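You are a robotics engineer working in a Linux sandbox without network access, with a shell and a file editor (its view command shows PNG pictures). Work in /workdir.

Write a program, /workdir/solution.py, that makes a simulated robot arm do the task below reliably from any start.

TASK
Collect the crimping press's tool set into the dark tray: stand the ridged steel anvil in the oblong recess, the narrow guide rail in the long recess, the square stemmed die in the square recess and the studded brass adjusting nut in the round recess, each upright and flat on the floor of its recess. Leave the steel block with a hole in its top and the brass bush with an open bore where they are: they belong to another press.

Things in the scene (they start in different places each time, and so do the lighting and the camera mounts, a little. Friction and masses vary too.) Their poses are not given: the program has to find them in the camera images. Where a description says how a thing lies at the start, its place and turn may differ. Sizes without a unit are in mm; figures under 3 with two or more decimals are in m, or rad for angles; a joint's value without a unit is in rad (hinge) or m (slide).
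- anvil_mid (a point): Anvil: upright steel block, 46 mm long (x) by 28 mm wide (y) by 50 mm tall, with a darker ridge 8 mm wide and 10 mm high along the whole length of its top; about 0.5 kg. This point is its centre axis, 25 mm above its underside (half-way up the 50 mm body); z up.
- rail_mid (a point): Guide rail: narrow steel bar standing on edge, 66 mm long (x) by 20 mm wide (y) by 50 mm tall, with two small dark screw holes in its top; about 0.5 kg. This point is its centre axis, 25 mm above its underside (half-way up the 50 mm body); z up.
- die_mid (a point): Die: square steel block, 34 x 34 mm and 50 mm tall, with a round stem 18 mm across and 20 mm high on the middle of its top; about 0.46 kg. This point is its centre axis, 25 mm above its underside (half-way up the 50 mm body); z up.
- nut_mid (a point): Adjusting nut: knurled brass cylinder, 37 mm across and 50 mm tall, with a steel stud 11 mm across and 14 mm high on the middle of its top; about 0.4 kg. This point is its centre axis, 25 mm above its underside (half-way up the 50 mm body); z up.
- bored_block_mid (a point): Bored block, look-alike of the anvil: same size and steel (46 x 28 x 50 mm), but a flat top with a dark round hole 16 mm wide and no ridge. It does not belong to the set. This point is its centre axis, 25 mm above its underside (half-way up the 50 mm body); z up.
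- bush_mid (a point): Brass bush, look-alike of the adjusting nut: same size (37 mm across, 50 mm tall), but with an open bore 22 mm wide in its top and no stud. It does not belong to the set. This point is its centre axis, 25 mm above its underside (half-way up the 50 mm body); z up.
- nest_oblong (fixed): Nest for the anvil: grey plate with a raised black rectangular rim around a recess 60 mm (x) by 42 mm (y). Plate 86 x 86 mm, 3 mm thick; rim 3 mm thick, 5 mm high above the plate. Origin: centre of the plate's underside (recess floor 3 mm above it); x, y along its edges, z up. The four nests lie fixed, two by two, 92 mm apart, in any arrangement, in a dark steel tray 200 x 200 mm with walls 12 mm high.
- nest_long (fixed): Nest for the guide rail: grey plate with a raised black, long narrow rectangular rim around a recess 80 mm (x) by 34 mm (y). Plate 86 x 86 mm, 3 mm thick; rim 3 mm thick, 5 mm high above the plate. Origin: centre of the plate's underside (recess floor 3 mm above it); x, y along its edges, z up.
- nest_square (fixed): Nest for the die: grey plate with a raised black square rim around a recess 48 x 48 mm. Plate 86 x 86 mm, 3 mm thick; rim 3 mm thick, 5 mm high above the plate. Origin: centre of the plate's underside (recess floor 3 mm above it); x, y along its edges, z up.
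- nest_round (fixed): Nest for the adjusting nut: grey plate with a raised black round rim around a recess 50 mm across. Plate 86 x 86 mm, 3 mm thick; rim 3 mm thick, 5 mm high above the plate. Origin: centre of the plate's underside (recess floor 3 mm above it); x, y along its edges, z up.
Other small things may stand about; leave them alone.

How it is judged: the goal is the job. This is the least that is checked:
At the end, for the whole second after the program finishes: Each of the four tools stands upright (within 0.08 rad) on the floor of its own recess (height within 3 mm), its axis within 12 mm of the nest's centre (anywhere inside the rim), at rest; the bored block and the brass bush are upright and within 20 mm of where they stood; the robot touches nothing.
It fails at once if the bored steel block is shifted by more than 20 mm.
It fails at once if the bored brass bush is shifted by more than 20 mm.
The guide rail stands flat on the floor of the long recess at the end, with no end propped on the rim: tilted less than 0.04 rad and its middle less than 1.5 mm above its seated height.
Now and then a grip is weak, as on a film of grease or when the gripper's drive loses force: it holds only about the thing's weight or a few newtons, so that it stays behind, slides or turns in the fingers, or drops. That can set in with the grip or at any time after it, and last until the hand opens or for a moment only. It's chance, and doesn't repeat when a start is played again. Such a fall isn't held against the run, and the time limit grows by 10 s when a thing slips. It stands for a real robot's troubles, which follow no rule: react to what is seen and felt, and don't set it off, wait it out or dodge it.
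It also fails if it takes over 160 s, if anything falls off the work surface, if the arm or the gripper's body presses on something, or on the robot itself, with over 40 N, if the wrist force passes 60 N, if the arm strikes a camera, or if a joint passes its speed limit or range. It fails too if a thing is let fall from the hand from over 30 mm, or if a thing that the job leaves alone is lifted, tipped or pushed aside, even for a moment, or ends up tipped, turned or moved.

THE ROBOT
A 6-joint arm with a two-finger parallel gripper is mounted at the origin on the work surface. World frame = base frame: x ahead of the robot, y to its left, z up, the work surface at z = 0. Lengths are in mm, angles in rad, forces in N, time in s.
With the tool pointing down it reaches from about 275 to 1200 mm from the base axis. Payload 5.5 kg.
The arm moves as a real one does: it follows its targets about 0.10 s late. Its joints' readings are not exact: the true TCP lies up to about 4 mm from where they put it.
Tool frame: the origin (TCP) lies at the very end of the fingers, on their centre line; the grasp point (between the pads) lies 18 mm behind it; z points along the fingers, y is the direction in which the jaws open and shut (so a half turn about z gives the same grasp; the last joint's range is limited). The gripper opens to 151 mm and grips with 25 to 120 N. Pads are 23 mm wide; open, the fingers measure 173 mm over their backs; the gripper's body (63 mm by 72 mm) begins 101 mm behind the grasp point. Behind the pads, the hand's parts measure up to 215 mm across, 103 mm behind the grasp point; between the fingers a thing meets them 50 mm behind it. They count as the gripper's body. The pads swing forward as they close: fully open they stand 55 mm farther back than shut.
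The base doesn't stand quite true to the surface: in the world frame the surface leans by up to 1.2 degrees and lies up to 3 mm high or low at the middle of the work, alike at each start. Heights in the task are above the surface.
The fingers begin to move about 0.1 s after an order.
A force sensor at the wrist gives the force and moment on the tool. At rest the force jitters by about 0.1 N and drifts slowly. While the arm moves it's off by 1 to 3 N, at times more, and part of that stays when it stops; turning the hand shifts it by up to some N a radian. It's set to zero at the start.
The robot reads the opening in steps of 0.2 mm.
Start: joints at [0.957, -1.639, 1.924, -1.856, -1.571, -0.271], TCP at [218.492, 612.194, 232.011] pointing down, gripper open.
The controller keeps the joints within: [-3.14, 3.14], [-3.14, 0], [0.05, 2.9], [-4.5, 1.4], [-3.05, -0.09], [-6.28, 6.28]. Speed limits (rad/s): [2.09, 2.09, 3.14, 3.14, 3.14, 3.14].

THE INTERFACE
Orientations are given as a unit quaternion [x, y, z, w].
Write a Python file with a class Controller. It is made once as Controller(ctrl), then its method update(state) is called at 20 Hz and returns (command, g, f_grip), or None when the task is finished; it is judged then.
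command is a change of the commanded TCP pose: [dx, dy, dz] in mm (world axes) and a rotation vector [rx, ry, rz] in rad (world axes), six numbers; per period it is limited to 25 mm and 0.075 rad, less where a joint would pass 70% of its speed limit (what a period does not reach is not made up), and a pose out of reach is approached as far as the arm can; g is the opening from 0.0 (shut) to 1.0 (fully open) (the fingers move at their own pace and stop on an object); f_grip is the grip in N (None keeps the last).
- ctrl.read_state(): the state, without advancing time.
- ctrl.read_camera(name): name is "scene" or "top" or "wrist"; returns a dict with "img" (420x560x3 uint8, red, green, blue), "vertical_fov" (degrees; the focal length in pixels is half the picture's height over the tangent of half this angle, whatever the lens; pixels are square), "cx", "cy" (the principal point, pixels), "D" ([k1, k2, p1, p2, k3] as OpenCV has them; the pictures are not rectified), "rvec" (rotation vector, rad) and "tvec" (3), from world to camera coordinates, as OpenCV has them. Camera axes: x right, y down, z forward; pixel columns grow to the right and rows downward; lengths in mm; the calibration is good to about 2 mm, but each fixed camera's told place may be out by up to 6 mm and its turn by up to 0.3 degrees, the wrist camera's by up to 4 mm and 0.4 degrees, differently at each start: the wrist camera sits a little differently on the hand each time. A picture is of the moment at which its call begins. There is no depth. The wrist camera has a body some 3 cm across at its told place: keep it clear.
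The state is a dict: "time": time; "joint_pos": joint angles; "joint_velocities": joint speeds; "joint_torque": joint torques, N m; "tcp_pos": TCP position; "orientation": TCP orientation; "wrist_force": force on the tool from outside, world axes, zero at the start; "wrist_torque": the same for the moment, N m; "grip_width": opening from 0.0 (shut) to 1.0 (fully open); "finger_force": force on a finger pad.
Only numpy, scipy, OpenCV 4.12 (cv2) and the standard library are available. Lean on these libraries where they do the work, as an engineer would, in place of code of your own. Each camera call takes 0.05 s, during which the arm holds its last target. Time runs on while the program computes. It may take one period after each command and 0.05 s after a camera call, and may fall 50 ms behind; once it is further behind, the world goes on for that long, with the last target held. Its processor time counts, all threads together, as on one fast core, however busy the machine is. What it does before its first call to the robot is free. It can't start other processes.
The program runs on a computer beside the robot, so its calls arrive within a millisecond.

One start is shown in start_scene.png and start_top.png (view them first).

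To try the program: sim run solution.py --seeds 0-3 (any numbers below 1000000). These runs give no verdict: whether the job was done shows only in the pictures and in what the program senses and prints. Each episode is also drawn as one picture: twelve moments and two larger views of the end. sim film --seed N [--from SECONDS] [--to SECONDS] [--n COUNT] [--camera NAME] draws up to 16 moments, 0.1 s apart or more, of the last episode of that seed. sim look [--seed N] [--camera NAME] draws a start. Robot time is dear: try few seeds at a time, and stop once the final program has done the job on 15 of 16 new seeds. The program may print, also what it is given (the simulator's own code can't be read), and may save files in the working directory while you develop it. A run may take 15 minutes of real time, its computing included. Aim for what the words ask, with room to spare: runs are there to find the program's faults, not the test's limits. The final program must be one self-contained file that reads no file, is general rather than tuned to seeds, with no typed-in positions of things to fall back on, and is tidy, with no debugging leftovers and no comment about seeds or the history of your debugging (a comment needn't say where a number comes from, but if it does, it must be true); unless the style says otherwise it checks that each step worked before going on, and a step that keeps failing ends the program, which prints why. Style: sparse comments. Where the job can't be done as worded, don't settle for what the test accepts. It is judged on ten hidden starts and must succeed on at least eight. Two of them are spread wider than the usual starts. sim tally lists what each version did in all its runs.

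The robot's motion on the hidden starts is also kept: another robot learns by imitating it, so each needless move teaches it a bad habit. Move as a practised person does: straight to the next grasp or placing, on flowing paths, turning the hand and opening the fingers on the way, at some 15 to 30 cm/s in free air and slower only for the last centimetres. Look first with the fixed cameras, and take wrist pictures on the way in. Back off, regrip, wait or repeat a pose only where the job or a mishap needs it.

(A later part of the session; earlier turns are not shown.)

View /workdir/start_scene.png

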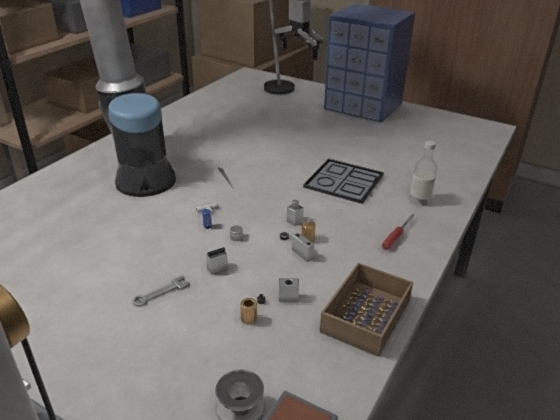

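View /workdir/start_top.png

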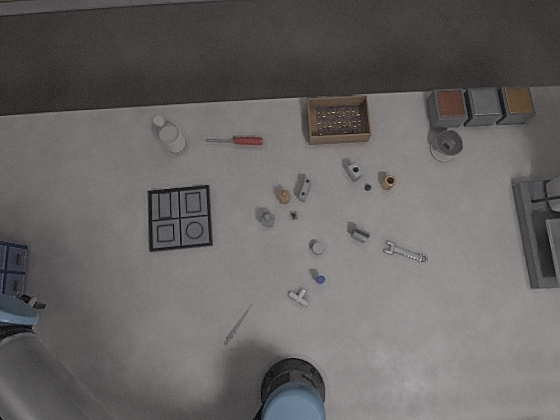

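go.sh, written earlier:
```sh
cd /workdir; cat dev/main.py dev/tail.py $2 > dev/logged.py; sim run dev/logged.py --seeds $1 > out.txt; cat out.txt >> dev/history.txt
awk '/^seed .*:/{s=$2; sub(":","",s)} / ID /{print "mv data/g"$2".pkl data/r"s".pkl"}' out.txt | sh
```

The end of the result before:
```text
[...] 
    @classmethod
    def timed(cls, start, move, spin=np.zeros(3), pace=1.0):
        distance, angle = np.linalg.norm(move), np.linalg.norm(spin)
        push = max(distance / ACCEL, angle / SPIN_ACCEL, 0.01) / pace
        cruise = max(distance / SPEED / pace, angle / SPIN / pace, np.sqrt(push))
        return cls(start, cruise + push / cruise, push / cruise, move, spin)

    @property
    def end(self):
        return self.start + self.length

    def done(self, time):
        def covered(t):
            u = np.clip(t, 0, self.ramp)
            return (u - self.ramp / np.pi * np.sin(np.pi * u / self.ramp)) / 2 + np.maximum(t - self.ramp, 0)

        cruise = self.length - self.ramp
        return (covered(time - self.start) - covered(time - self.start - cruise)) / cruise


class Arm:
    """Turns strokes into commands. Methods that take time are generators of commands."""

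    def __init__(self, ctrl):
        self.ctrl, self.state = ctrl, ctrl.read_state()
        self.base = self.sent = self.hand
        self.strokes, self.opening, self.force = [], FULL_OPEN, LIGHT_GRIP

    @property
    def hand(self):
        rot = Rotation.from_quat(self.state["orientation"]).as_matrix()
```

```bash
cd /workdir && sed -n 700,1050p dev/main.py
```

```bash
cd /workdir && sed -n 1050,1400p dev/main.py; sed -n 340,392p dev/main.py; cat dev/topple.py
```

```bash
cd /workdir && sh dev/go.sh 30-31 dev/topple.py >/dev/null 2>&1; grep -vE " (tray|closed|held) |ID|drawn" out.txt | sed 's/np.float64//g;s/array//g;s/(forces.*limit)//' | cut -c1-190; ls -t pics | head
```

```text
        rot = Rotation.from_quat(self.state["orientation"]).as_matrix()
        return TABLE.inv() @ Pose(rot, np.asarray(self.state["tcp_pos"]))

    @property
    def width(self):
        return self.state["grip_width"] * FULL_OPEN

    @property
    def weak(self):
        return self.state["finger_force"] < LIGHT_GRIP / 2

    @property
    def time(self):
        return self.state["time"]

    @property
    def end(self):
        return max([self.time] + [stroke.end for stroke in self.strokes])

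    @property
    def goal(self):
        return self.at(self.end)

    def sense(self):
        self.state = self.ctrl.read_state()

    def at(self, time):
        rot, pos = self.base.rot, self.base.pos
        for stroke in self.strokes:
            done = stroke.done(time)
            rot, pos = cv2.Rodrigues(stroke.spin * done)[0] @ rot, pos + stroke.move * done
        return Pose(rot, pos)

    def hold(self, pose):
        self.base, self.strokes = pose, []

    def brake(self, within=0.25):
        self.sense()
        ahead, behind = self.at(self.time), self.at(self.time - PERIOD)
        gain = within / PERIOD
        move, spin = (ahead.pos - behind.pos) * gain, rotvec(behind.rot, ahead.rot) * gain
        self.hold(Pose(turn(-0.5, spin) @ self.sent.rot, self.sent.pos - move / 2))
        self.strokes.append(Stroke(self.time - within, 2 * within, within, move, spin))

    def steer(self, goal, start=0.0, pace=1.0):
        self.sense()
        last = self.goal
        if self.end == self.time:
            self.hold(last)
        stroke = Stroke.timed(max(start, self.time), goal.pos - last.pos, rotvec(last.rot, goal.rot), pace)
        self.strokes.append(stroke)
        return stroke

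    def creep(self, depth):
        self.strokes.append(Stroke(self.end - 0.15, depth / CREEP + 0.1, 0.1, -depth * UP, np.zeros(3)))

    def resync(self):
        """At rest: takes the measured pose as the commanded one if the two have parted."""
        if np.linalg.norm(self.hand.pos - self.sent.pos) > 3:
            self.sent = self.hand
            self.hold(self.sent)

    def tick(self, lead=0.0):
        self.sense()
        aim, (x, y, _) = self.at(self.time + PERIOD + lead), self.sent.pos
        move, spin = off_base(aim.pos) - self.sent.pos, rotvec(self.sent.rot, aim.rot)
        swing = (x * move[1] - y * move[0]) / (x * x + y * y)
        # The controller drops whatever exceeds its limits, so steps are kept within them.
        excess = max(1, np.linalg.norm(move) / 22, np.linalg.norm(spin) / 0.072,
                     abs(swing) / 0.05, abs(spin[2] - swing) / 0.09)
        move, spin = move / excess, spin / excess
        self.sent = Pose(turn(1.0, spin) @ self.sent.rot, self.sent.pos + move)
        yield np.r_[TABLE.rot @ move, TABLE.rot @ spin], self.opening / FULL_OPEN, self.force

    def run_until(self, time):
        while self.time < time - 0.01:
            yield from self.tick()


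@dataclass
class Job:
    """One pick and place: `grip` is the hand in the part's frame, `seat` where the part goes."""
    name: str
    grip: Pose
    width: float
    opening: float
    seat: Pose
    nested: bool
    first_grip: Pose = None
    match: float = 0.0
    slipped: bool = False


class Controller:
    def __init__(self, ctrl):
        self.ctrl, self.arm = ctrl, Arm(ctrl)
        self.steps = self.run()
        self.aligned = False
        self.floor_error = 0.0
        self.tray_variance = 16.0
        self.disturbed = {}  # dropped parts, with the wrist views they were found in
        self.in_doubt = False

    def update(self, state):
        self.arm.state = state
        return next(self.steps, None)

    def run(self):
        try:
            self.survey()
            yield from self.collect()
            print("All four tools are seated.")
        except Failure as failure:
            print(f"Stopped: {failure}.")
            self.arm.brake()
        yield from self.arm.run_until(self.arm.end + 0.1)

    def survey(self):
        shots = [self.ctrl.read_camera(name) for name in ("top", "scene", "wrist")]
        self.mount = find_mount(shots[2], self.arm.hand)
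        top, scene = View(shots[0]), View(shots[1])
        tray, self.nests = find_tray(top)
        rims = [pair for name, nest in self.nests.items() for pair in rim(name, nest)]
        self.tray = fit([top], Pattern(tray_frame() + rims), tray, [(3, 1, 0.02, 0.005)])[1]
        self.tray_pattern = tray_detail(self.nests)
        told = scene.eye
        self.poses, self.runners_up, pucks = find_parts(top, scene, self.tray)
        self.scene_shift = scene.eye - told
        self.clutter, vague = find_clutter(top, scene, self.tray, self.poses, pucks)
        self.shadows, self.tall = vague[vague[:, 2] < 50], vague[vague[:, 2] > 100][::3]

    def collect(self):
        tries = dict.fromkeys(RECESSES, 0)
        self.waiting = list(RECESSES)
        while self.waiting:
            job = yield from self.choose()
            tries[job.name] += 1
            if tries[job.name] > ATTEMPTS:
                raise Failure(f"the {job.name} is not seated after {ATTEMPTS} attempts")
            origin = self.poses[job.name]
            try:
                if (yield from self.approach(job)):
                    yield from self.grasp(job)
                    yield from self.carry(job)
                    yield from self.release(job)
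            except Mishap as mishap:
                print(f"{self.arm.time:.1f} s: the {job.name} {mishap}.")
                yield from self.find_again(job, origin)
            if self.in_doubt and not self.waiting:
                self.in_doubt = False
                self.recheck(RECESSES, (yield from self.inspect(self.tray.pos)))

    # Seeing

    def look(self, holding=False):
        yield from self.arm.tick(lead=PERIOD / 2)
        hand, width = self.arm.hand, min(self.arm.width, FULL_OPEN)
        early, late = (self.arm.at(self.arm.time - lag) for lag in (0.15, 0.05))
        smear = 0.15 * (np.hypot(*(late.pos - early.pos)[:2]) + 80 * np.linalg.norm(rotvec(early.rot, late.rot)))
        view = View(self.ctrl.read_camera("wrist"), self.mount, hand_outline(hand, width, holding), 1.2)
        view.hand, view.smear = hand, smear
        yield from self.arm.tick()
        return view

    def sight_tray(self, view, reach=8):
        view = copy.copy(view)
        view.hide([pose(PARTS[name].hull) for name, pose in self.poses.items()])
        shown = view.shows(view.project(self.tray(self.tray_pattern.dark))).mean()
        if shown < 0.25 or lean(-view.hand.rot) > 0.35:
            return
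        score, tray = fit([view], self.tray_pattern, self.tray, [(reach, 1, 0, 1), (1.5, 0.5, 0.008, 0.004)])
        self.note("tray", score, shown, view.smear, tray.pos - self.tray.pos, 1000 * rotvec(self.tray.rot, tray.rot)[2])
        if score > 0.16:
            # Pictures taken on the move are blurred, and count for less.
            gain = self.tray_variance / (self.tray_variance + 0.5 + view.smear ** 2)
            self.tray = Pose(turn(gain, rotvec(self.tray.rot, tray.rot)) @ self.tray.rot,
                             self.tray.pos + gain * (tray.pos - self.tray.pos))
            self.tray_variance = (1 - gain) * self.tray_variance + 0.7

    def sight(self, view, name, reach):
        """Refines a part's pose in a wrist picture."""
        part, pose = PARTS[name], self.poses[name]
        swing = 0 if part.round and lean(pose.rot) < 0.1 else 0.8 if part.period == np.pi / 2 else 0.24
        return fit([view], part, pose, [(reach, 1.3, swing, 0.08), (2.5, 0.5, min(swing, 0.06), 0.015)])

    def shift_map(self, by):
        """Removes the top camera's offset, which the first wrist sighting reveals."""
        self.poses = {name: pose.shifted(by) for name, pose in self.poses.items()}
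        self.tray, self.clutter, self.shadows = self.tray.shifted(by), self.clutter + by, self.shadows + by
        self.scene_shift, self.aligned = self.scene_shift + by, True

    def track(self, view, job, felt=False):
        """Checks the part's pose in the fingers; True if it has slid or turned."""
        part, hand = PARTS[job.name], view.hand
        first, last = hand @ job.first_grip.inv(), hand @ job.grip.inv()
        still = fit([view], part, last, [(0.5, 0.5, 0, 1)], hand.rot)[0]
        if still > 0.8 * job.match and not felt:
            return False
        pivot, slide, pitch = hand(-12 * UP), 22.0, 0.0
        places = pivot + grid(span(1.5, 0.5), span(1, 0.5)) @ hand.rot.T
        for slides, pitches in ((span(26, 3.2), span(0.48, 0.12)), (span(5, 1), span(0.1, 0.033))):
            tries = grid(slide + slides, pitch + pitches)
            turns = turn(tries[:, 1], hand.rot[:, 1])
            offsets = np.einsum("nij,nj->ni", turns, first.pos - pivot - tries[:, :1] * UP)
            scores = view.score(part, turns @ first.rot, places, offsets) - 0.2 * np.abs(tries[:, 1:2])
            i, j = np.unravel_index(scores.argmax(), scores.shape)
            slide, pitch = tries[i, :2]
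        seen = Pose(turns[i] @ first.rot, places[j] + offsets[i])
        self.note("track", job.match, still, scores[i, j], slide, pitch)
        distinct = scores[i, j] > still + 0.12 and np.abs(seen(part.hull) - last(part.hull)).max() > 2
        if scores[i, j] < 0.4 or not (felt or distinct):
            return False
        job.grip, job.match = seen.inv() @ hand, scores[i, j]
        return True

    # Planning

    def obstacles(self, skip):
        parts = [pose(PARTS[name].hull) for name, pose in self.poses.items() if name != skip]
        return np.vstack(parts + [self.clutter, self.tray(outline((197, 197), 12)[0])])

    def effort(self, start, end):
        """Rough seconds for a move, plus a share for turning the hand at all."""
        angle = np.linalg.norm(rotvec(start.rot, end.rot))
        return max(np.linalg.norm(end.pos - start.pos) / SPEED, angle / SPIN) + 0.3 * angle

    def winds_up(self, *path):
        """Whether the last joint would come near the end of its range."""
        joint = self.arm.state["joint_pos"][5]
        for start, end in zip(path, path[1:]):
            swing = np.arctan2(end.pos[1], end.pos[0]) - np.arctan2(start.pos[1], start.pos[0])
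            joint += swing - rotvec(start.rot, end.rot)[2]
            if abs(joint) > 5.3:
                return True
        return False

    def risk(self, name, spot, radius):
        """Cost, in seconds' worth, of a hand pose near the spot for passing close to other things."""
        solid, vague = (points[np.linalg.norm(points[:, :2] - spot[:2], axis=1) < radius]
                        for points in (self.obstacles(name), np.vstack([self.shadows, self.tall])))

        def cost(hand, opening):
            return (0.06 * max(0, 14 - clearance(hand, opening, solid)) ** 2
                    + 0.06 * max(0, 6 - clearance(hand, opening, vague)))
        return cost

    def grips(self, name):
        """(cost, grip, width, opening) for each way of taking the part as it stands or lies."""
        part, pose = PARTS[name], self.poses[name]
        fallen = lean(pose.rot) > 0.6
        risk = self.risk(name, pose.pos, 260 if fallen else 105)
        pitches = np.radians([35, 45, 55, 90, 135]) if fallen else [0.0]
        for heading in np.arange(0, 6.28, np.pi / 8 if part.round and not fallen else np.pi / 2):
            width = part.size[0] if abs(np.sin(heading)) > 0.5 else part.size[-1]
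            for pitch in np.unique(np.outer(pitches, [-1, 1])):
                rot = turn(heading) @ turn(np.pi + pitch, [0, 1, 0])
                hand = Pose(pose.rot @ rot, pose.pos)
                if abs(hand.rot[2, 1]) > 0.5 or not reachable(hand):
                    continue
                options = []
                for depth, spare, cost in ((8, 20, 0), (8, 13, 0.6), (1, 16, 1.0), (-6, 12, 2.5)):
                    tips = hand(depth * UP)
                    lowest = tips[2] - np.abs(hand.rot[2, :2]) @ [12, (width + spare) / 2 + 11]
                    floor = 13 if inside(TRAY, self.tray.inv()(tips[None]), 10)[0] else 5
                    goal = Pose(hand.rot, hand((depth + setback(width)) * UP) + max(0, floor - lowest) * UP)
                    cost += risk(goal, width + spare) + 2 * (width > part.size[-1]) + 0.5 * lean(-hand.rot) ** 2
                    options.append((cost, pose.inv() @ goal, width, width + spare))
                    if cost < 0.6:
                        break
                yield min(options, key=lambda option: option[0])

    def seats(self, name):
        """(cost, pose in the tray's frame, nested) for each place where the part may be put."""
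        part, pose = PARTS[name], self.poses[name]
        yaws = turn(np.arange(0, 6.28, np.pi / 8 if part.round else part.period))
        seats = [(0, self.nests[name] @ Pose(rot, part.half * UP), True) for rot in yaws]
        if lean(pose.rot) > 0.6:
            # A part that cannot be righted in one go is first laid down pointing across the arm.
            spots = pose.pos * [1, 1, 0] + grid(span(200, 20), span(200, 20))
            room = KDTree(self.obstacles(name)[:, :2]).query(spots[:, :2], distance_upper_bound=90)[0]
            awkward = np.abs(np.linalg.norm(spots, axis=1) - np.mean(REACH)) > 170
            worth = (np.minimum(room, 90) - 0.05 * np.linalg.norm(spots - self.tray.pos, axis=1)
                     - 200 * (awkward | inside(TRAY, self.tray.inv()(spots))))
            for rest in rest_poses(part)[1:3]:
                for rot in turn(np.arange(4) * np.pi / 2) @ rest.rot:
                    if abs(rot[1, 2]) > 0.9:
                        for flip in turn(np.arange(0, 6.28, max(part.period, np.pi / 2))):
                            seat = Pose(rot @ flip, rest.pos + spots[worth.argmax()])
                            seats.append((9, self.tray.inv() @ seat, False))
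        return seats

    def choose(self):
        """The cheapest next pick and place. The arm keeps moving meanwhile."""
        start, plans = self.arm.goal, []
        for name in self.waiting:
            pose, seats = self.poses[name], self.seats(name)
            nest = self.tray(self.nests[name].pos)
            risk, haul = self.risk(name, nest, 400), np.linalg.norm(nest - pose.pos) / SPEED
            for cost, grip, width, opening in self.grips(name):
                take = pose @ grip
                cost += self.effort(start, take) - haul - 10 * (name in self.disturbed)
                for extra, seat, nested in seats:
                    put = self.tray @ seat @ grip
                    if reachable(put):
                        if lean(-put.rot) > 0.3:
                            extra += risk(put, opening) + 0.5 * lean(-put.rot) ** 2
                        plans.append((cost + extra + self.effort(take, put), take, put,
                                      Job(name, grip, width, opening, seat, nested)))
            yield from self.arm.tick()
        for cost, take, put, job in sorted(plans, key=lambda plan: plan[0]):
            if not self.winds_up(start, take, put):
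                self.note("plan", job.name, cost, job.width, job.opening, job.grip.pos, clearance(take, job.opening, self.obstacles(job.name)))
                return job
        raise Failure(f"there is no way to take the {' or the '.join(self.waiting)}")

    def fly(self, goal, load, points, least=0.0):
        """Starts an arc that takes `load` (points in the hand's frame) over `points` to above `goal`.

        Returns the time from which the way down is free.
        """
        arm = self.arm
        arm.sense()
        start = arm.goal
        move, spin = (goal.pos - start.pos) * [1, 1, 0], rotvec(start.rot, goal.rot)
        across = Stroke.timed(0.0, move, spin, 0.65 if np.hypot(*spin[:2]) > 0.3 else 1.0)
        times = np.linspace(0, across.length, 50)
        done = across.done(times)
        track = start.pos + done[:, None] * move
        swept = load @ (turn(done, spin) @ start.rot).transpose(0, 2, 1)
        radius = np.hypot(swept[..., 0], swept[..., 1]).max() + 15
        low, high = track[:, :2].min(0) - radius, track[:, :2].max(0) + radius
        points = points[((points[:, :2] > low) & (points[:, :2] < high)).all(1)]
        beneath = ((cdist(track[:, :2], points[:, :2]) < radius) * points[:, 2]).max(1, initial=22)
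        needed = beneath + 10 - swept[..., 2].min(1)
        travel = np.linalg.norm(move) + radius * np.linalg.norm(spin)
        needed[np.minimum(done, 1 - done) * travel < 2.5] = -np.inf

        height = max(needed.max() + 10, goal.pos[2] + least)
        climb = Stroke.timed(arm.time, (height - start.pos[2]) * UP)
        if height < start.pos[2]:
            across.move = move + climb.move
        else:
            arm.strokes.append(climb)
        for moment in np.arange(arm.time, arm.end + PERIOD, PERIOD):
            across.start = moment
            risen = sum(stroke.move[2] * stroke.done(across.start + times) for stroke in arm.strokes)
            if np.all(arm.base.pos[2] + risen >= needed):
                break
        arm.strokes.append(across)
        drop = Stroke.timed(0.0, (goal.pos[2] - height) * UP, pace=DESCENT_PACE)
        for delay in np.arange(max(0, across.length - 0.7 * drop.length), across.length + PERIOD, PERIOD):
```

```text
        for delay in np.arange(max(0, across.length - 0.7 * drop.length), across.length + PERIOD, PERIOD):
            if np.all(height + drop.move[2] * drop.done(times - delay) >= needed):
                break
        return across.start + delay

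    # Acting

    def approach(self, job):
        """Flies to the part, aiming by a wrist picture on the way; False if it needs a new plan."""
        arm, name, part = self.arm, job.name, PARTS[job.name]
        goal = self.poses[name] @ job.grip
        top = self.poses[name](part.hull)[:, 2].max()
        above = top + (35 if self.aligned else 70) - goal.pos[2]
        descent = self.fly(goal, fingertips(job.opening), self.obstacles(None), above)
        across = arm.strokes[-1]
        gate = arm.steer(goal.shifted((top + 8 - goal.pos[2]) * UP), descent, DESCENT_PACE)
        yield from arm.run_until(min(across.start + across.ramp, descent - 0.3))
        arm.opening, arm.force = job.opening, LIGHT_GRIP
        yield from arm.run_until(descent - 0.35)

        def shown(hand):
            return view.shows(view.project((view.hand @ hand.inv() @ self.poses[name])(part.hull))).mean()

        while True:
            arrived = arm.time > across.end
            view = yield from self.look()
            if arrived or shown(view.hand) > 0.7:
                score, seen = self.sight(view, name, 11 if self.aligned else 18)
                self.note("sight", name, score, shown(view.hand), arm.hand.pos[2] - top, seen.pos - self.poses[name].pos, rotvec(self.poses[name].rot, seen.rot)[2])
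                if score > (0.33 if arrived and name not in self.disturbed else 0.42):
                    break
                if arrived:
                    raise Mishap("is not where it was expected")
            while arm.time <= across.end and shown(arm.at(arm.time - PERIOD)) < 0.75:
                yield from arm.tick()
        if name in self.disturbed and np.linalg.norm(seen.pos - self.poses[name].pos) < 6:
            seen = fit([view] + self.disturbed[name], part, self.poses[name], [(3, 0.6, 0.04, 0.02)])[1]
        if not self.aligned:
            self.shift_map(seen.pos - self.poses[name].pos)
        self.poses[name], self.runners_up[name], goal = seen, [], seen @ job.grip
        if np.linalg.norm(rotvec(arm.goal.rot, goal.rot)) > 0.3:
            return False
        trim = arm.steer(goal.shifted((arm.goal.pos[2] - goal.pos[2]) * UP))
        ready = trim.end - 0.2 if np.linalg.norm(trim.move) > (job.opening - job.width) / 4 else trim.end - 0.4
        arm.steer(goal, max(gate.end - gate.ramp - PERIOD, across.end - 0.3, ready), DESCENT_PACE)
        return True

    def close(self):
        arm = self.arm
        arm.opening, deadline, before = 0.0, arm.time + 1.5, np.inf
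        yield from arm.run_until(arm.time + 0.15)
        while before - arm.width > 0.5 and arm.time < deadline:
            before = arm.width
            yield from arm.tick()

    def grasp(self, job):
        arm = self.arm
        free = arm.state["wrist_force"][2]
        while arm.time < arm.end - PERIOD:
            yield from arm.tick()
            if arm.state["wrist_force"][2] - free > 10:
                arm.hold(arm.hand.shifted(3 * UP))
                raise Mishap("could not be reached: the fingers met something")
        yield from self.close()
        self.note("closed", arm.width, arm.state["finger_force"], arm.state["wrist_force"])
        if not -5 < arm.width - job.width < 3:
            raise Mishap("was not gripped squarely")
        if arm.weak:
            print(f"{arm.time:.1f} s: the grip on the {job.name} has no force; gripping again.")
            arm.opening = job.opening
            yield from arm.run_until(arm.time + 0.35)
            yield from self.close()

    def carry(self, job):
        """Takes the part to its seat, planning anew whenever it shifts in the fingers."""
        arm, part, origin = self.arm, PARTS[job.name], self.poses[job.name]
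        job.first_grip = job.grip
        for _ in range(ATTEMPTS):
            if (yield from self.set_down(job)):
                return
            print(f"{arm.time:.1f} s: the {job.name} is not sitting right in the fingers.")
            self.poses[job.name] = arm.hand @ job.grip.inv()
            arm.brake(0.2)
            arm.force, job.slipped, job.match = FIRM_GRIP, True, 0.6
            yield from self.close()
            if arm.width < 2:
                raise Mishap("slipped out")
            found = self.track((yield from self.look(holding=True)), job, felt=True)
            if not found:
                # Assume that it hangs as low as it can: by the boss, or by the top of the body.
                height = part.hull[:, 2].max() if arm.width < job.width - 9 else part.half
                job.grip = Pose(job.grip.rot, (height - 6) * UP)
            moved = (arm.hand @ job.grip.inv()).pos - origin.pos
            if np.hypot(*moved[:2]) < 40 and moved[2] < 4 and job.name not in self.disturbed:
                raise Mishap("stayed behind")
            if np.hypot(*moved[:2]) < 40 and (arm.weak or np.linalg.norm(job.grip.pos - job.first_grip.pos) > 24):
                job.seat, job.nested = self.tray.inv() @ origin, False
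        raise Failure(f"the {job.name} cannot be set down")

    def set_down(self, job):
        """Flies to the seat and lowers the part until the wrist feels it land; False if it shifts."""
        arm, name, part = self.arm, job.name, PARTS[job.name]
        routine = not job.slipped and name not in self.disturbed

        def seat():
            return (self.tray @ job.seat @ job.grip).shifted(self.floor_error * UP)

        load = np.vstack([job.grip.inv()(part.hull), fingertips(job.width)])
        goal = seat().shifted((3 if routine else 7) * UP)
        descent = self.fly(goal, load, self.obstacles(name))
        arm.steer(goal, descent, DESCENT_PACE)
        slow = arm.end
        arm.creep(40)

        pictures = [arm.time, *np.arange(slow - 0.5, arm.time + 0.2, -0.55)[::-1], np.inf]
        forces, width, firm = [], arm.width, not arm.weak
        while arm.time < arm.end:
            # The fingers give a little as soon as the part slides towards their tips.
            loose = arm.width < width - 0.3 or (firm and arm.weak)
            if (loose and arm.time < slow - 0.1) or arm.width < width - 6:
                return False
            self.poses[name] = arm.hand @ job.grip.inv()
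            forces.append(arm.state["wrist_force"][2])
            sinking = arm.sent.pos[2] < arm.hand.pos[2] and arm.time > slow - 1
            if sinking and forces[-1] - np.median(forces[-10:]) > (4 if arm.time > slow else 10):
                break
            if not pictures[0] <= arm.time < slow - 0.2:
                yield from arm.tick()
                continue
            view = yield from self.look(holding=True)
            self.poses[name] = view.hand @ job.grip.inv()
            pictures.pop(0)
            if not job.match:
                score, seen = fit([view], part, self.poses[name], [(5, 0.5, 0, 1)], view.hand.rot)
                self.note("held", score, (self.poses[name].inv() @ seen).pos)
                job.match = max(score, 0.55)
                if score > 0.35:
                    job.grip = job.first_grip = seen.inv() @ view.hand
            elif self.track(view, job):
                return False
            elif len(pictures) <= 2:
                self.sight_tray(view)
                trim = (seat().pos - arm.goal.pos) * [1, 1, 0]
                if np.linalg.norm(trim) > 1:
                    arm.steer(arm.goal.shifted(trim), pace=0.6)
        return (yield from self.check_landing(job, arm.hand.pos[2] - seat().pos[2], routine))

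    def check_landing(self, job, error, routine):
        """Eases off the contact, felt `error` mm early; True if the part may be let go."""
        arm, name = self.arm, job.name
        self.note("landed", error, self.floor_error)
        arm.hold(arm.sent.shifted((arm.hand.pos[2] + 0.2 - arm.sent.pos[2]) * UP))
        if abs(error) < 3 and routine:
            self.floor_error += error / 2
            return True
        view = yield from self.look(holding=True)
        self.track(view, job)
        self.poses[name] = view.hand @ job.grip.inv()
        self.sight_tray(view, 14)
        self.in_doubt |= job.nested and error > 3
        target = self.tray @ job.seat
        miss = self.poses[name].pos - target.pos
        self.note("miss", miss, rotvec(target.rot, self.poses[name].rot))
        on_rim = error > 2 and np.hypot(*miss[:2]) > 4.5
        return not on_rim and lean(target.rot.T @ self.poses[name].rot) < 0.2

    def release(self, job):
        arm, name = self.arm, job.name
        arm.opening, deadline = job.opening - 2, arm.time + 1.0
        while arm.width < job.opening - 11 and arm.time < deadline:
            yield from arm.tick()
        self.poses[name] = self.tray @ job.seat
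        top = self.poses[name](PARTS[name].hull)[:, 2].max()
        arm.steer(arm.goal.shifted((top + 25 - arm.goal.pos[2]) * UP))
        yield from arm.run_until(arm.time + 0.1)
        if lean(-arm.goal.rot) < 0.35:
            view = yield from self.look()
            score, seen = self.sight(view, name, 8)
            if score < 0.4:
                raise Mishap("is not seen where it was put")
            self.poses[name] = seen
            self.sight_tray(view)
            self.note("seated", score, ((self.tray @ job.seat).inv() @ seen).pos, rotvec((self.tray @ job.seat).rot, seen.rot))
        else:
            self.in_doubt = True
        if job.nested:
            if not self.seated(name):
                raise Mishap("is not inside its rim")
            self.waiting.remove(name)
        elif name in self.disturbed:
            self.disturbed[name] = []

    def seated(self, name):
        pose = (self.tray @ self.nests[name]).inv() @ self.poses[name]
        return lean(pose.rot) < 0.13 and inside(RECESSES[name], pose(PARTS[name].hull), 0.5).all()

    def find_again(self, job, origin):
        """Backs away and looks for the part: where it stood, then from above where it was lost."""
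        arm, name = self.arm, job.name
        spot = self.poses[name].pos * [1, 1, 0]
        arm.brake(0.15)
        arm.opening = max(job.opening, arm.width + 8)
        yield from arm.run_until(arm.time + 0.25)
        arm.steer(arm.goal.shifted(max(0, 95 - arm.goal.pos[2]) * UP))
        if name not in self.disturbed and np.linalg.norm(spot[:2] - origin.pos[:2]) < 40:
            yield from arm.run_until(arm.end)
            self.poses[name] = origin
            score, self.poses[name] = self.sight((yield from self.look()), name, 10)
            self.note("stayed", score)
            if score > 0.58:
                return

        around = [spot + offset for offset in ((0, 190, 0), (0, -190, 0), (-170, 0, 0), (170, 0, 0))]
        if np.linalg.norm(spot[:2] - origin.pos[:2]) > 80:
            around.insert(0, origin.pos)
        for place in [spot] + self.runners_up[name] + around + [spot]:
            views = yield from self.inspect(place)
            if self.relocate(name, views, place):
                break
        else:
            raise Failure(f"the {name} cannot be found again")
        near = [other for other, pose in self.poses.items()
                if other != name and np.linalg.norm(pose.pos - self.poses[name].pos) < 90]
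        self.recheck([other for other in near if other in RECESSES], views)
        self.in_doubt |= inside(TRAY, self.tray.inv()(spot[None]), 30)[0]

    def recheck(self, names, views):
        """Updates the poses of tools that may have been knocked, and so the list of those to do."""
        for name in names:
            part = PARTS[name]
            score, pose = fit(views[:2], part, self.poses[name], [(10, 1, 0.2, 0.07), (2, 0.5, 0.04, 0.02)])
            self.note("recheck", name, score, pose.pos - self.poses[name].pos)
            if score > 0.42:
                self.poses[name] = pose
            elif not self.relocate(name, views, self.poses[name].pos):
                raise Failure(f"the {name} is no longer in view")
        self.waiting = [name for name in RECESSES if not self.seated(name)]

    def inspect(self, place):
        """Two wrist pictures from above a place, and one from the scene camera."""
        arm, views = self.arm, []
        level = Rotation.align_vectors(-UP, arm.goal.rot[:, 2])[0].as_matrix() @ arm.goal.rot
        stops = [off_base(place * [1, 1, 0] + level @ [-20, side, -180]) for side in (-50, 50)]
        for stop in sorted(stops, key=lambda stop: np.linalg.norm(stop - arm.goal.pos)):
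            beside = self.tall[np.linalg.norm(self.tall[:, :2] - stop[:2], axis=1) < 115]
            goal = Pose(level, np.r_[stop[:2], beside[:, 2].max(initial=stop[2])])
            points = np.vstack([self.obstacles(None), self.tall])
            arm.steer(goal, self.fly(goal, fingertips(FULL_OPEN), points))
            yield from arm.run_until(arm.end - 0.4)
            arm.opening = 110.0
            yield from arm.run_until(arm.end)
            views.append((yield from self.look()))
            arm.resync()
            self.sight_tray(views[-1], 14)
        scene = View(self.ctrl.read_camera("scene"), spread=1.0)
        scene.shift(self.scene_shift)
        return views + [scene]

    def relocate(self, name, views, around):
        others = {other: pose for other, pose in self.poses.items() if other != name}
        views = copy.deepcopy(views)
        for view in views:
            view.discount(*tray_lines(self.tray, self.nests), [pose(PARTS[n].hull) for n, pose in others.items()])
        score, pose = find_dropped(views, PARTS[name], around, [pose.pos for pose in others.values()], self.tray)
        self.note("search", name, [(round(s, 2), p.pos, round(lean(p.rot), 2)) for s, p in sorted(DEBUG.get("fits", []), key=lambda f: -f[0])[:5]])
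        if score > 0.29:
            self.poses[name], self.disturbed[name] = pose, views[:2]
        return score > 0.29

    def note(self, *a):
        pass
DEBUG={}
    def shift(self, by):
        """Moves the camera, and so all that it sees."""
        self.camera = self.camera.shifted(-self.camera.rot @ by)

    def project(self, points):
        # Written out because cv2.projectPoints also builds a Jacobian, which is too slow here.
        local = self.camera(points)
        x, y = local[..., 0] / local[..., 2], local[..., 1] / local[..., 2]
        k1, k2, p1, p2, k3 = self.lens
        r2 = np.minimum(x * x + y * y, 1.5)
        gain = 1 + r2 * (k1 + r2 * (k2 + r2 * k3)) + 2 * (p1 * y + p2 * x)
        return np.stack([x * gain + p2 * r2, y * gain + p1 * r2], -1) * self.focal + self.centre

    def locate(self, pixels, z):
        matrix = np.array([[self.focal, 0, self.centre[0]], [0, self.focal, self.centre[1]], [0, 0, 1]])
        flat = cv2.undistortPoints(np.float64(pixels).reshape(-1, 1, 2), matrix, self.lens)[:, 0]
        rays = np.c_[flat, np.ones(len(flat))] @ self.camera.rot
        return self.eye + rays * (z - self.eye[2]) / rays[:, 2:]

    def sample(self, plane, pixels):
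        u, v = np.rint(pixels[..., 0]).astype(int), np.rint(pixels[..., 1]).astype(int)
        within = (u >= 0) & (u < self.cols) & (v >= 0) & (v < self.rows)
        return plane.take(v * self.cols + u, mode="clip") * within

    def shows(self, pixels):
        return self.sample(self.clear, pixels) > 0

    def score(self, model, rots, places, offsets=0.0):
        """How well the model matches at each orientation (rows) and nearby place (columns)."""
        middle = places.mean(0)
        terms = model.template(self, rots, np.reshape(middle + offsets, (-1, 1, 3)))
        stride = np.array([1, self.cols])
        index = np.hstack([np.rint(px) @ stride + cue * self.rows * self.cols for px, cue, _ in terms])
        weight = np.hstack([term[2] for term in terms]).astype(np.float32)
        used = np.nonzero(weight)
        taps, column = np.unique(index[used].astype(int), return_inverse=True)
        kernel = sparse.csr_matrix((weight[used], (used[0], column)), (len(rots), len(taps)))
        shifts = (np.rint(self.project(places) - self.project(middle)) @ stride).astype(int)
        return kernel @ self.cues.take(taps[:, None] + shifts, mode="clip") + model.bias


def fit(views, model, pose, stages, plane=np.eye(3)):
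    """Coarse-to-fine search in a plane; a stage is (reach, step, angle reach, angle step)."""
    for reach, step, swing, swing_step in stages:
        rots = turn(span(swing, swing_step), plane[:, 2]) @ pose.rot
        places = pose.pos + grid(span(reach, step), span(reach, step)) @ plane.T
        scores = sum(view.score(model, rots, places) for view in views) / len(views)
        i, j = np.unravel_index(scores.argmax(), scores.shape)
        pose = Pose(rots[i], places[scores[i] == scores[i, j]].mean(0))
    return float(scores[i, j]), pose


def best(fits):

_B2=Controller
class Controller(_B2):
    hit=()
    def carry(s,job):
        if job.name in s.hit:
            return (yield from super().carry(job))
        s.hit+=(job.name,); arm=s.arm; part=PARTS[job.name]
        rng=np.random.default_rng(int(s.ctrl.fr[0][1]['tvec'][2]*100)+len(s.hit))
        ob=KDTree(np.vstack([p(PARTS[n].hull) for n,p in s.poses.items() if n!=job.name]+[s.clutter])[:,:2])
        a,b=s.poses[job.name].pos,(s.tray@job.seat).pos
        for i in range(2000):
            p=a+(b-a)*rng.uniform(.2,1.1)+rng.normal(0,30,3); p[2]=56
            rot=turn(rng.uniform(-1,1))@arm.goal.rot@turn(rng.choice([-1,1])*rng.uniform(.6,.9),[0,1,0] if job.name!='rail' and rng.random()<.7 else [1,0,0])
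            h=Pose(rot,p-rot@job.grip.inv().pos)
            if ob.query(p[:2])[0]>85 and reachable(h) and clearance(h,70,s.obstacles(job.name))>10: break
        arm.steer(arm.goal.shifted(120*UP)); yield from arm.run_until(arm.end)
        arm.steer(h.shifted(100*UP),pace=.5); yield from arm.run_until(arm.end)
        arm.steer(h); yield from arm.run_until(arm.end+.1)
        arm.opening=job.width+12; yield from arm.run_until(arm.time+.2)
        s.poses[job.name]=arm.hand@job.grip.inv()
        arm.steer(h.shifted(70*UP)); yield from arm.run_until(arm.end)
        arm.steer(Pose(Rotation.align_vectors(-UP,rot[:,2])[0].as_matrix()@rot,arm.goal.pos),pace=.6); yield from arm.run_until(arm.end)
        raise Mishap('TOPPLED at %s'%p)
```

```text
seed 30: ran (87.53 s, 9.38 s of it while the program computed)
  peaks : {'wrist_N': 14.23, 'joint_speed': 0.68}
  printed:
    3.17 plan nut 3.39 37 57 [  0.     0.   -10.19] 18.62
    6.27 sight nut 0.64 0.90 38.96 [6.43 1.29 0.  ] 0.00
    13.5 s: the nut TOPPLED at [536.05  71.52  56.  ].
    15.32 search nut [((-0.11), ([580.59, -46.4 ,  28.2 ]), (0.25)), ((-0.11), ([432.43, -54.52,  19.27]), (1.67)), ((-0.12), ([426.76, -36.  ,  24.47]), (1.76)), ((-0.12), ([581.22, -46.72,
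    18.12 search nut [((0.58), ([ 513.08, -107.35,   28.4 ]), (0.0)), ((0.58), ([ 513.85, -106.98,   28.2 ]), (0.02)), ((0.58), ([ 512.05, -108.21,   27.  ]), (0.02)), ((0.14), ([507.12, -95
    18.77 plan nut -8.90 37 57 [  0.     0.   -10.19] 28.10
    18.92 sight nut 0.70 1.00 114.63 [-0.33  0.67  0.  ] 0.00
    22.52 landed 0.03 0.00
    22.67 miss [ 1.36  0.67 -0.01] [ 0. -0. -0.]
    23.12 seated 0.70 [ 0.46 -0.53  0.  ] [0. 0. 0.]
    23.27 plan die 1.66 34 54 [ 0.    0.   -9.84] 13.85
    24.47 sight die 0.41 0.92 31.13 [-0.71 -0.33  0.  ] 0.03
    24.62 sight die 0.48 1.00 16.08 [-1.04 -0.71  0.  ] 0.08
    31.4 s: the die TOPPLED at [465.18  18.44  56.  ].
    33.22 search die [((0.47), ([458.85,  16.25,  23.8 ]), (0.0)), ((0.46), ([457.45,  15.98,  24.  ]), (0.0)), ((0.38), ([456.1 ,  21.32,  26.  ]), (0.14)), ((0.29), ([455.83,  27.77,  25.7
    34.44 plan die -9.25 34 54 [ 0.    0.   -9.84] 69.00
    34.59 sight die 0.58 1.00 108.85 [0. 0. 0.] -0.03
    38.14 landed -0.09 0.00
    38.29 miss [ 1.04  0.06 -0.17] [ 0. -0.  0.]
    38.74 seated 0.68 [ 0.8  -0.56  0.  ] [0.   0.   0.02]
    38.84 plan anvil 2.49 28 48 [ 0.    0.   -9.25] 33.75
    40.39 sight anvil 0.70 0.81 38.15 [ 1.38 -4.75  0.  ] 0.03
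    47.7 s: the anvil TOPPLED at [532.82 105.84  56.  ].
    49.59 search anvil [((0.47), ([536.87,  78.07,  26.4 ]), (1.7)), ((0.34), ([541.09, 214.73,  13.3 ]), (1.6)), ((0.34), ([540.38, 214.33,  14.5 ]), (1.6)), ((0.33), ([555.65, 215.33,  25.
    51.42 plan anvil -6.77 28 48 [ 7.57  0.   -5.3 ] 51.68
    52.17 sight anvil 0.60 1.00 81.55 [0. 0. 0.] 0.02
    53.73 track 0.55 0.19 0.61 18.75 -0.12
    53.7 s: the anvil is not sitting right in the fingers.
    53.9 s: the anvil slipped out.
    56.48 search anvil [((0.44), ([544.91,  76.59,  24.2 ]), (1.57)), ((0.41), ([544.44,  80.61,  28.4 ]), (1.75)), ((0.35), ([546.31,  76.19,  22.4 ]), (1.57)), ((0.32), ([545.31,  78.69,  
    57.65 plan anvil -6.96 28 48 [ 7.57  0.   -5.3 ] 58.36
    58.20 sight anvil 0.58 1.00 100.12 [0.75 1.   0.  ] -0.03
    64.50 landed -0.21 0.00
    64.65 miss [ 2.56 -2.83  0.1 ] [ 0.01  0.02 -0.02]
    65.00 plan rail 3.40 20 40 [ 0.    0.   -8.63] 69.00
    68.70 sight rail 0.60 1.00 57.54 [ 1.12 -6.38  0.  ] -0.06
    76.1 s: the rail TOPPLED at [ 556.92 -182.08   56.  ].
    77.95 search rail [((0.6), ([ 566.07, -195.45,   27.2 ]), (0.0)), ((0.59), ([ 566.03, -195.4 ,   27.2 ]), (0.03)), ((0.57), ([ 566.13, -195.69,   26.8 ]), (0.03)), ((0.48), ([ 566.23, -1
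    79.83 plan rail -9.23 20 40 [ 0.    0.   -8.63] 60.77
    79.97 sight rail 0.66 1.00 128.41 [-1.    0.62  0.  ] 0.02
    83.78 landed -0.05 0.00
    83.92 miss [ 1.13  0.59 -0.09] [ 0. -0. -0.]
    84.38 seated 0.75 [-0.83  0.06  0.  ] [0. 0. 0.]
    86.12 recheck anvil 0.66 [-3.  -2.5  0. ]
    86.12 recheck rail 0.70 [0. 0. 0.]
    86.12 recheck die 0.61 [ 1. -1.  0.]
    86.12 recheck nut 0.69 [0. 1. 0.]
    All four tools are seated.
seed 31: ran (84.32 s, 9.32 s of it while the program computed)
  peaks : {'wrist_N': 8.61, 'joint_speed': 0.46}
  printed:
    2.39 plan nut 3.71 37 57 [  0.     0.   -10.19] 24.12
    5.39 sight nut 0.61 0.92 88.45 [-5.14 -2.57  0.  ] 0.00
    14.5 s: the nut TOPPLED at [606.29 210.44  56.  ].
    16.34 search nut [((0.52), ([568.93, 269.31,  17.27]), (1.57)), ((0.51), ([568.97, 269.46,  18.27]), (1.58)), ((0.51), ([568.8 , 268.88,  17.47]), (1.61)), ((0.45), ([569.  , 268.28,  19
    17.44 plan nut -7.17 37 57 [-7.29  0.   -5.84] 42.82
    18.04 sight nut 0.52 1.00 100.42 [-1.67 -0.17  0.  ] 0.04
    22.44 landed -0.12 0.00
    22.59 miss [-0.31  0.28 -0.2 ] [ 0. -0. -0.]
    23.04 plan die 2.41 34 54 [ 0.    0.   -9.84] 39.56
    25.39 sight die 0.58 0.87 22.01 [5.5 0.  0. ] -0.02
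    32.2 s: the die TOPPLED at [577.88  -1.03  56.  ].
    34.14 search die [((0.41), ([561.12, -58.3 ,  18.7 ]), (1.57)), ((0.41), ([560.47, -59.25,  17.1 ]), (1.57)), ((0.28), ([559.62, -60.9 ,  19.3 ]), (1.7)), ((0.27), ([558.97, -60.45,  19.
    35.31 plan die -1.52 34 46 [0.   3.4  2.38] 7.77
    36.16 sight die 0.50 1.00 87.71 [-1.38  0.    0.  ] 0.00
    41.06 landed -1.60 0.00
    41.21 miss [-0.29  0.02 -1.64] [ 0.  0. -0.]
    41.56 plan anvil 1.73 28 48 [ 0.    0.   -9.25] 30.95
    42.76 sight anvil 0.68 1.00 47.07 [1.12 2.25 0.  ] -0.04
    50.1 s: the anvil TOPPLED at [527.79  79.33  56.  ].
    52.01 search anvil [((0.29), ([545.25,  63.69,  17.3 ]), (1.73)), ((0.24), ([535.45,  63.69,  18.9 ]), (1.69)), ((0.22), ([533.12,  54.54,  26.8 ]), (1.57)), ((0.21), ([544.61,  54.67,  
    56.51 search anvil [((0.49), ([668.53, -84.02,  25.  ]), (0.0)), ((0.49), ([669.18, -84.17,  25.2 ]), (0.0)), ((0.49), ([670.11, -84.56,  25.  ]), (0.03)), ((0.29), ([669.73, -85.19,  23
    58.00 plan anvil -8.56 28 48 [ 0.    0.   -9.25] 33.24
    58.45 sight anvil 0.59 1.00 97.49 [-0.75 -0.25  0.  ] 0.00
    61.70 landed 0.09 0.00
    61.85 miss [0.77 0.71 0.06] [-0. -0. -0.]
    62.30 seated 0.75 [ 0.02 -0.83  0.  ] [0. 0. 0.]
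    62.35 plan rail 2.19 20 40 [ 0.    0.   -8.63] 69.00
    63.60 sight rail 0.64 0.94 38.79 [0.   0.75 0.  ] 0.00
    73.0 s: the rail TOPPLED at [519.85 175.38  56.  ].
    74.80 search rail [((0.48), ([508.58, 166.11,  36.  ]), (0.15)), ((0.43), ([508.58, 166.11,  36.  ]), (2.99)), ((0.43), ([508.58, 166.11,  36.  ]), (2.99)), ((0.41), ([509.5 , 165.34,  3
    76.82 plan rail -7.73 20 40 [ 0.    0.   -8.63] 14.66
    76.97 sight rail 0.74 1.00 113.47 [0.33 0.71 0.  ] 0.00
    80.57 landed -0.67 0.00
    80.72 miss [ 1.    1.43 -0.75] [-0. -0. -0.]
    81.17 seated 0.70 [-0.67 -1.23  0.  ] [0. 0. 0.]
    82.92 recheck anvil 0.60 [0. 0. 0.]
    82.92 recheck rail 0.74 [ 0.  -0.5  0. ]
    82.92 recheck die 0.61 [ 1.25 -0.25  0.  ]
    82.92 recheck nut 0.79 [0.   1.25 0.  ]
    All four tools are seated.
2 run
film_85_31.png
film_85_30.png
film_83_126.png
film_83_122.png
film_83_112.png
film_83_32.png
w.png
z.png
film_50_32.png
film_50_31.png
```

View /workdir/pics/film_85_31.png

View /workdir/pics/film_85_30.png

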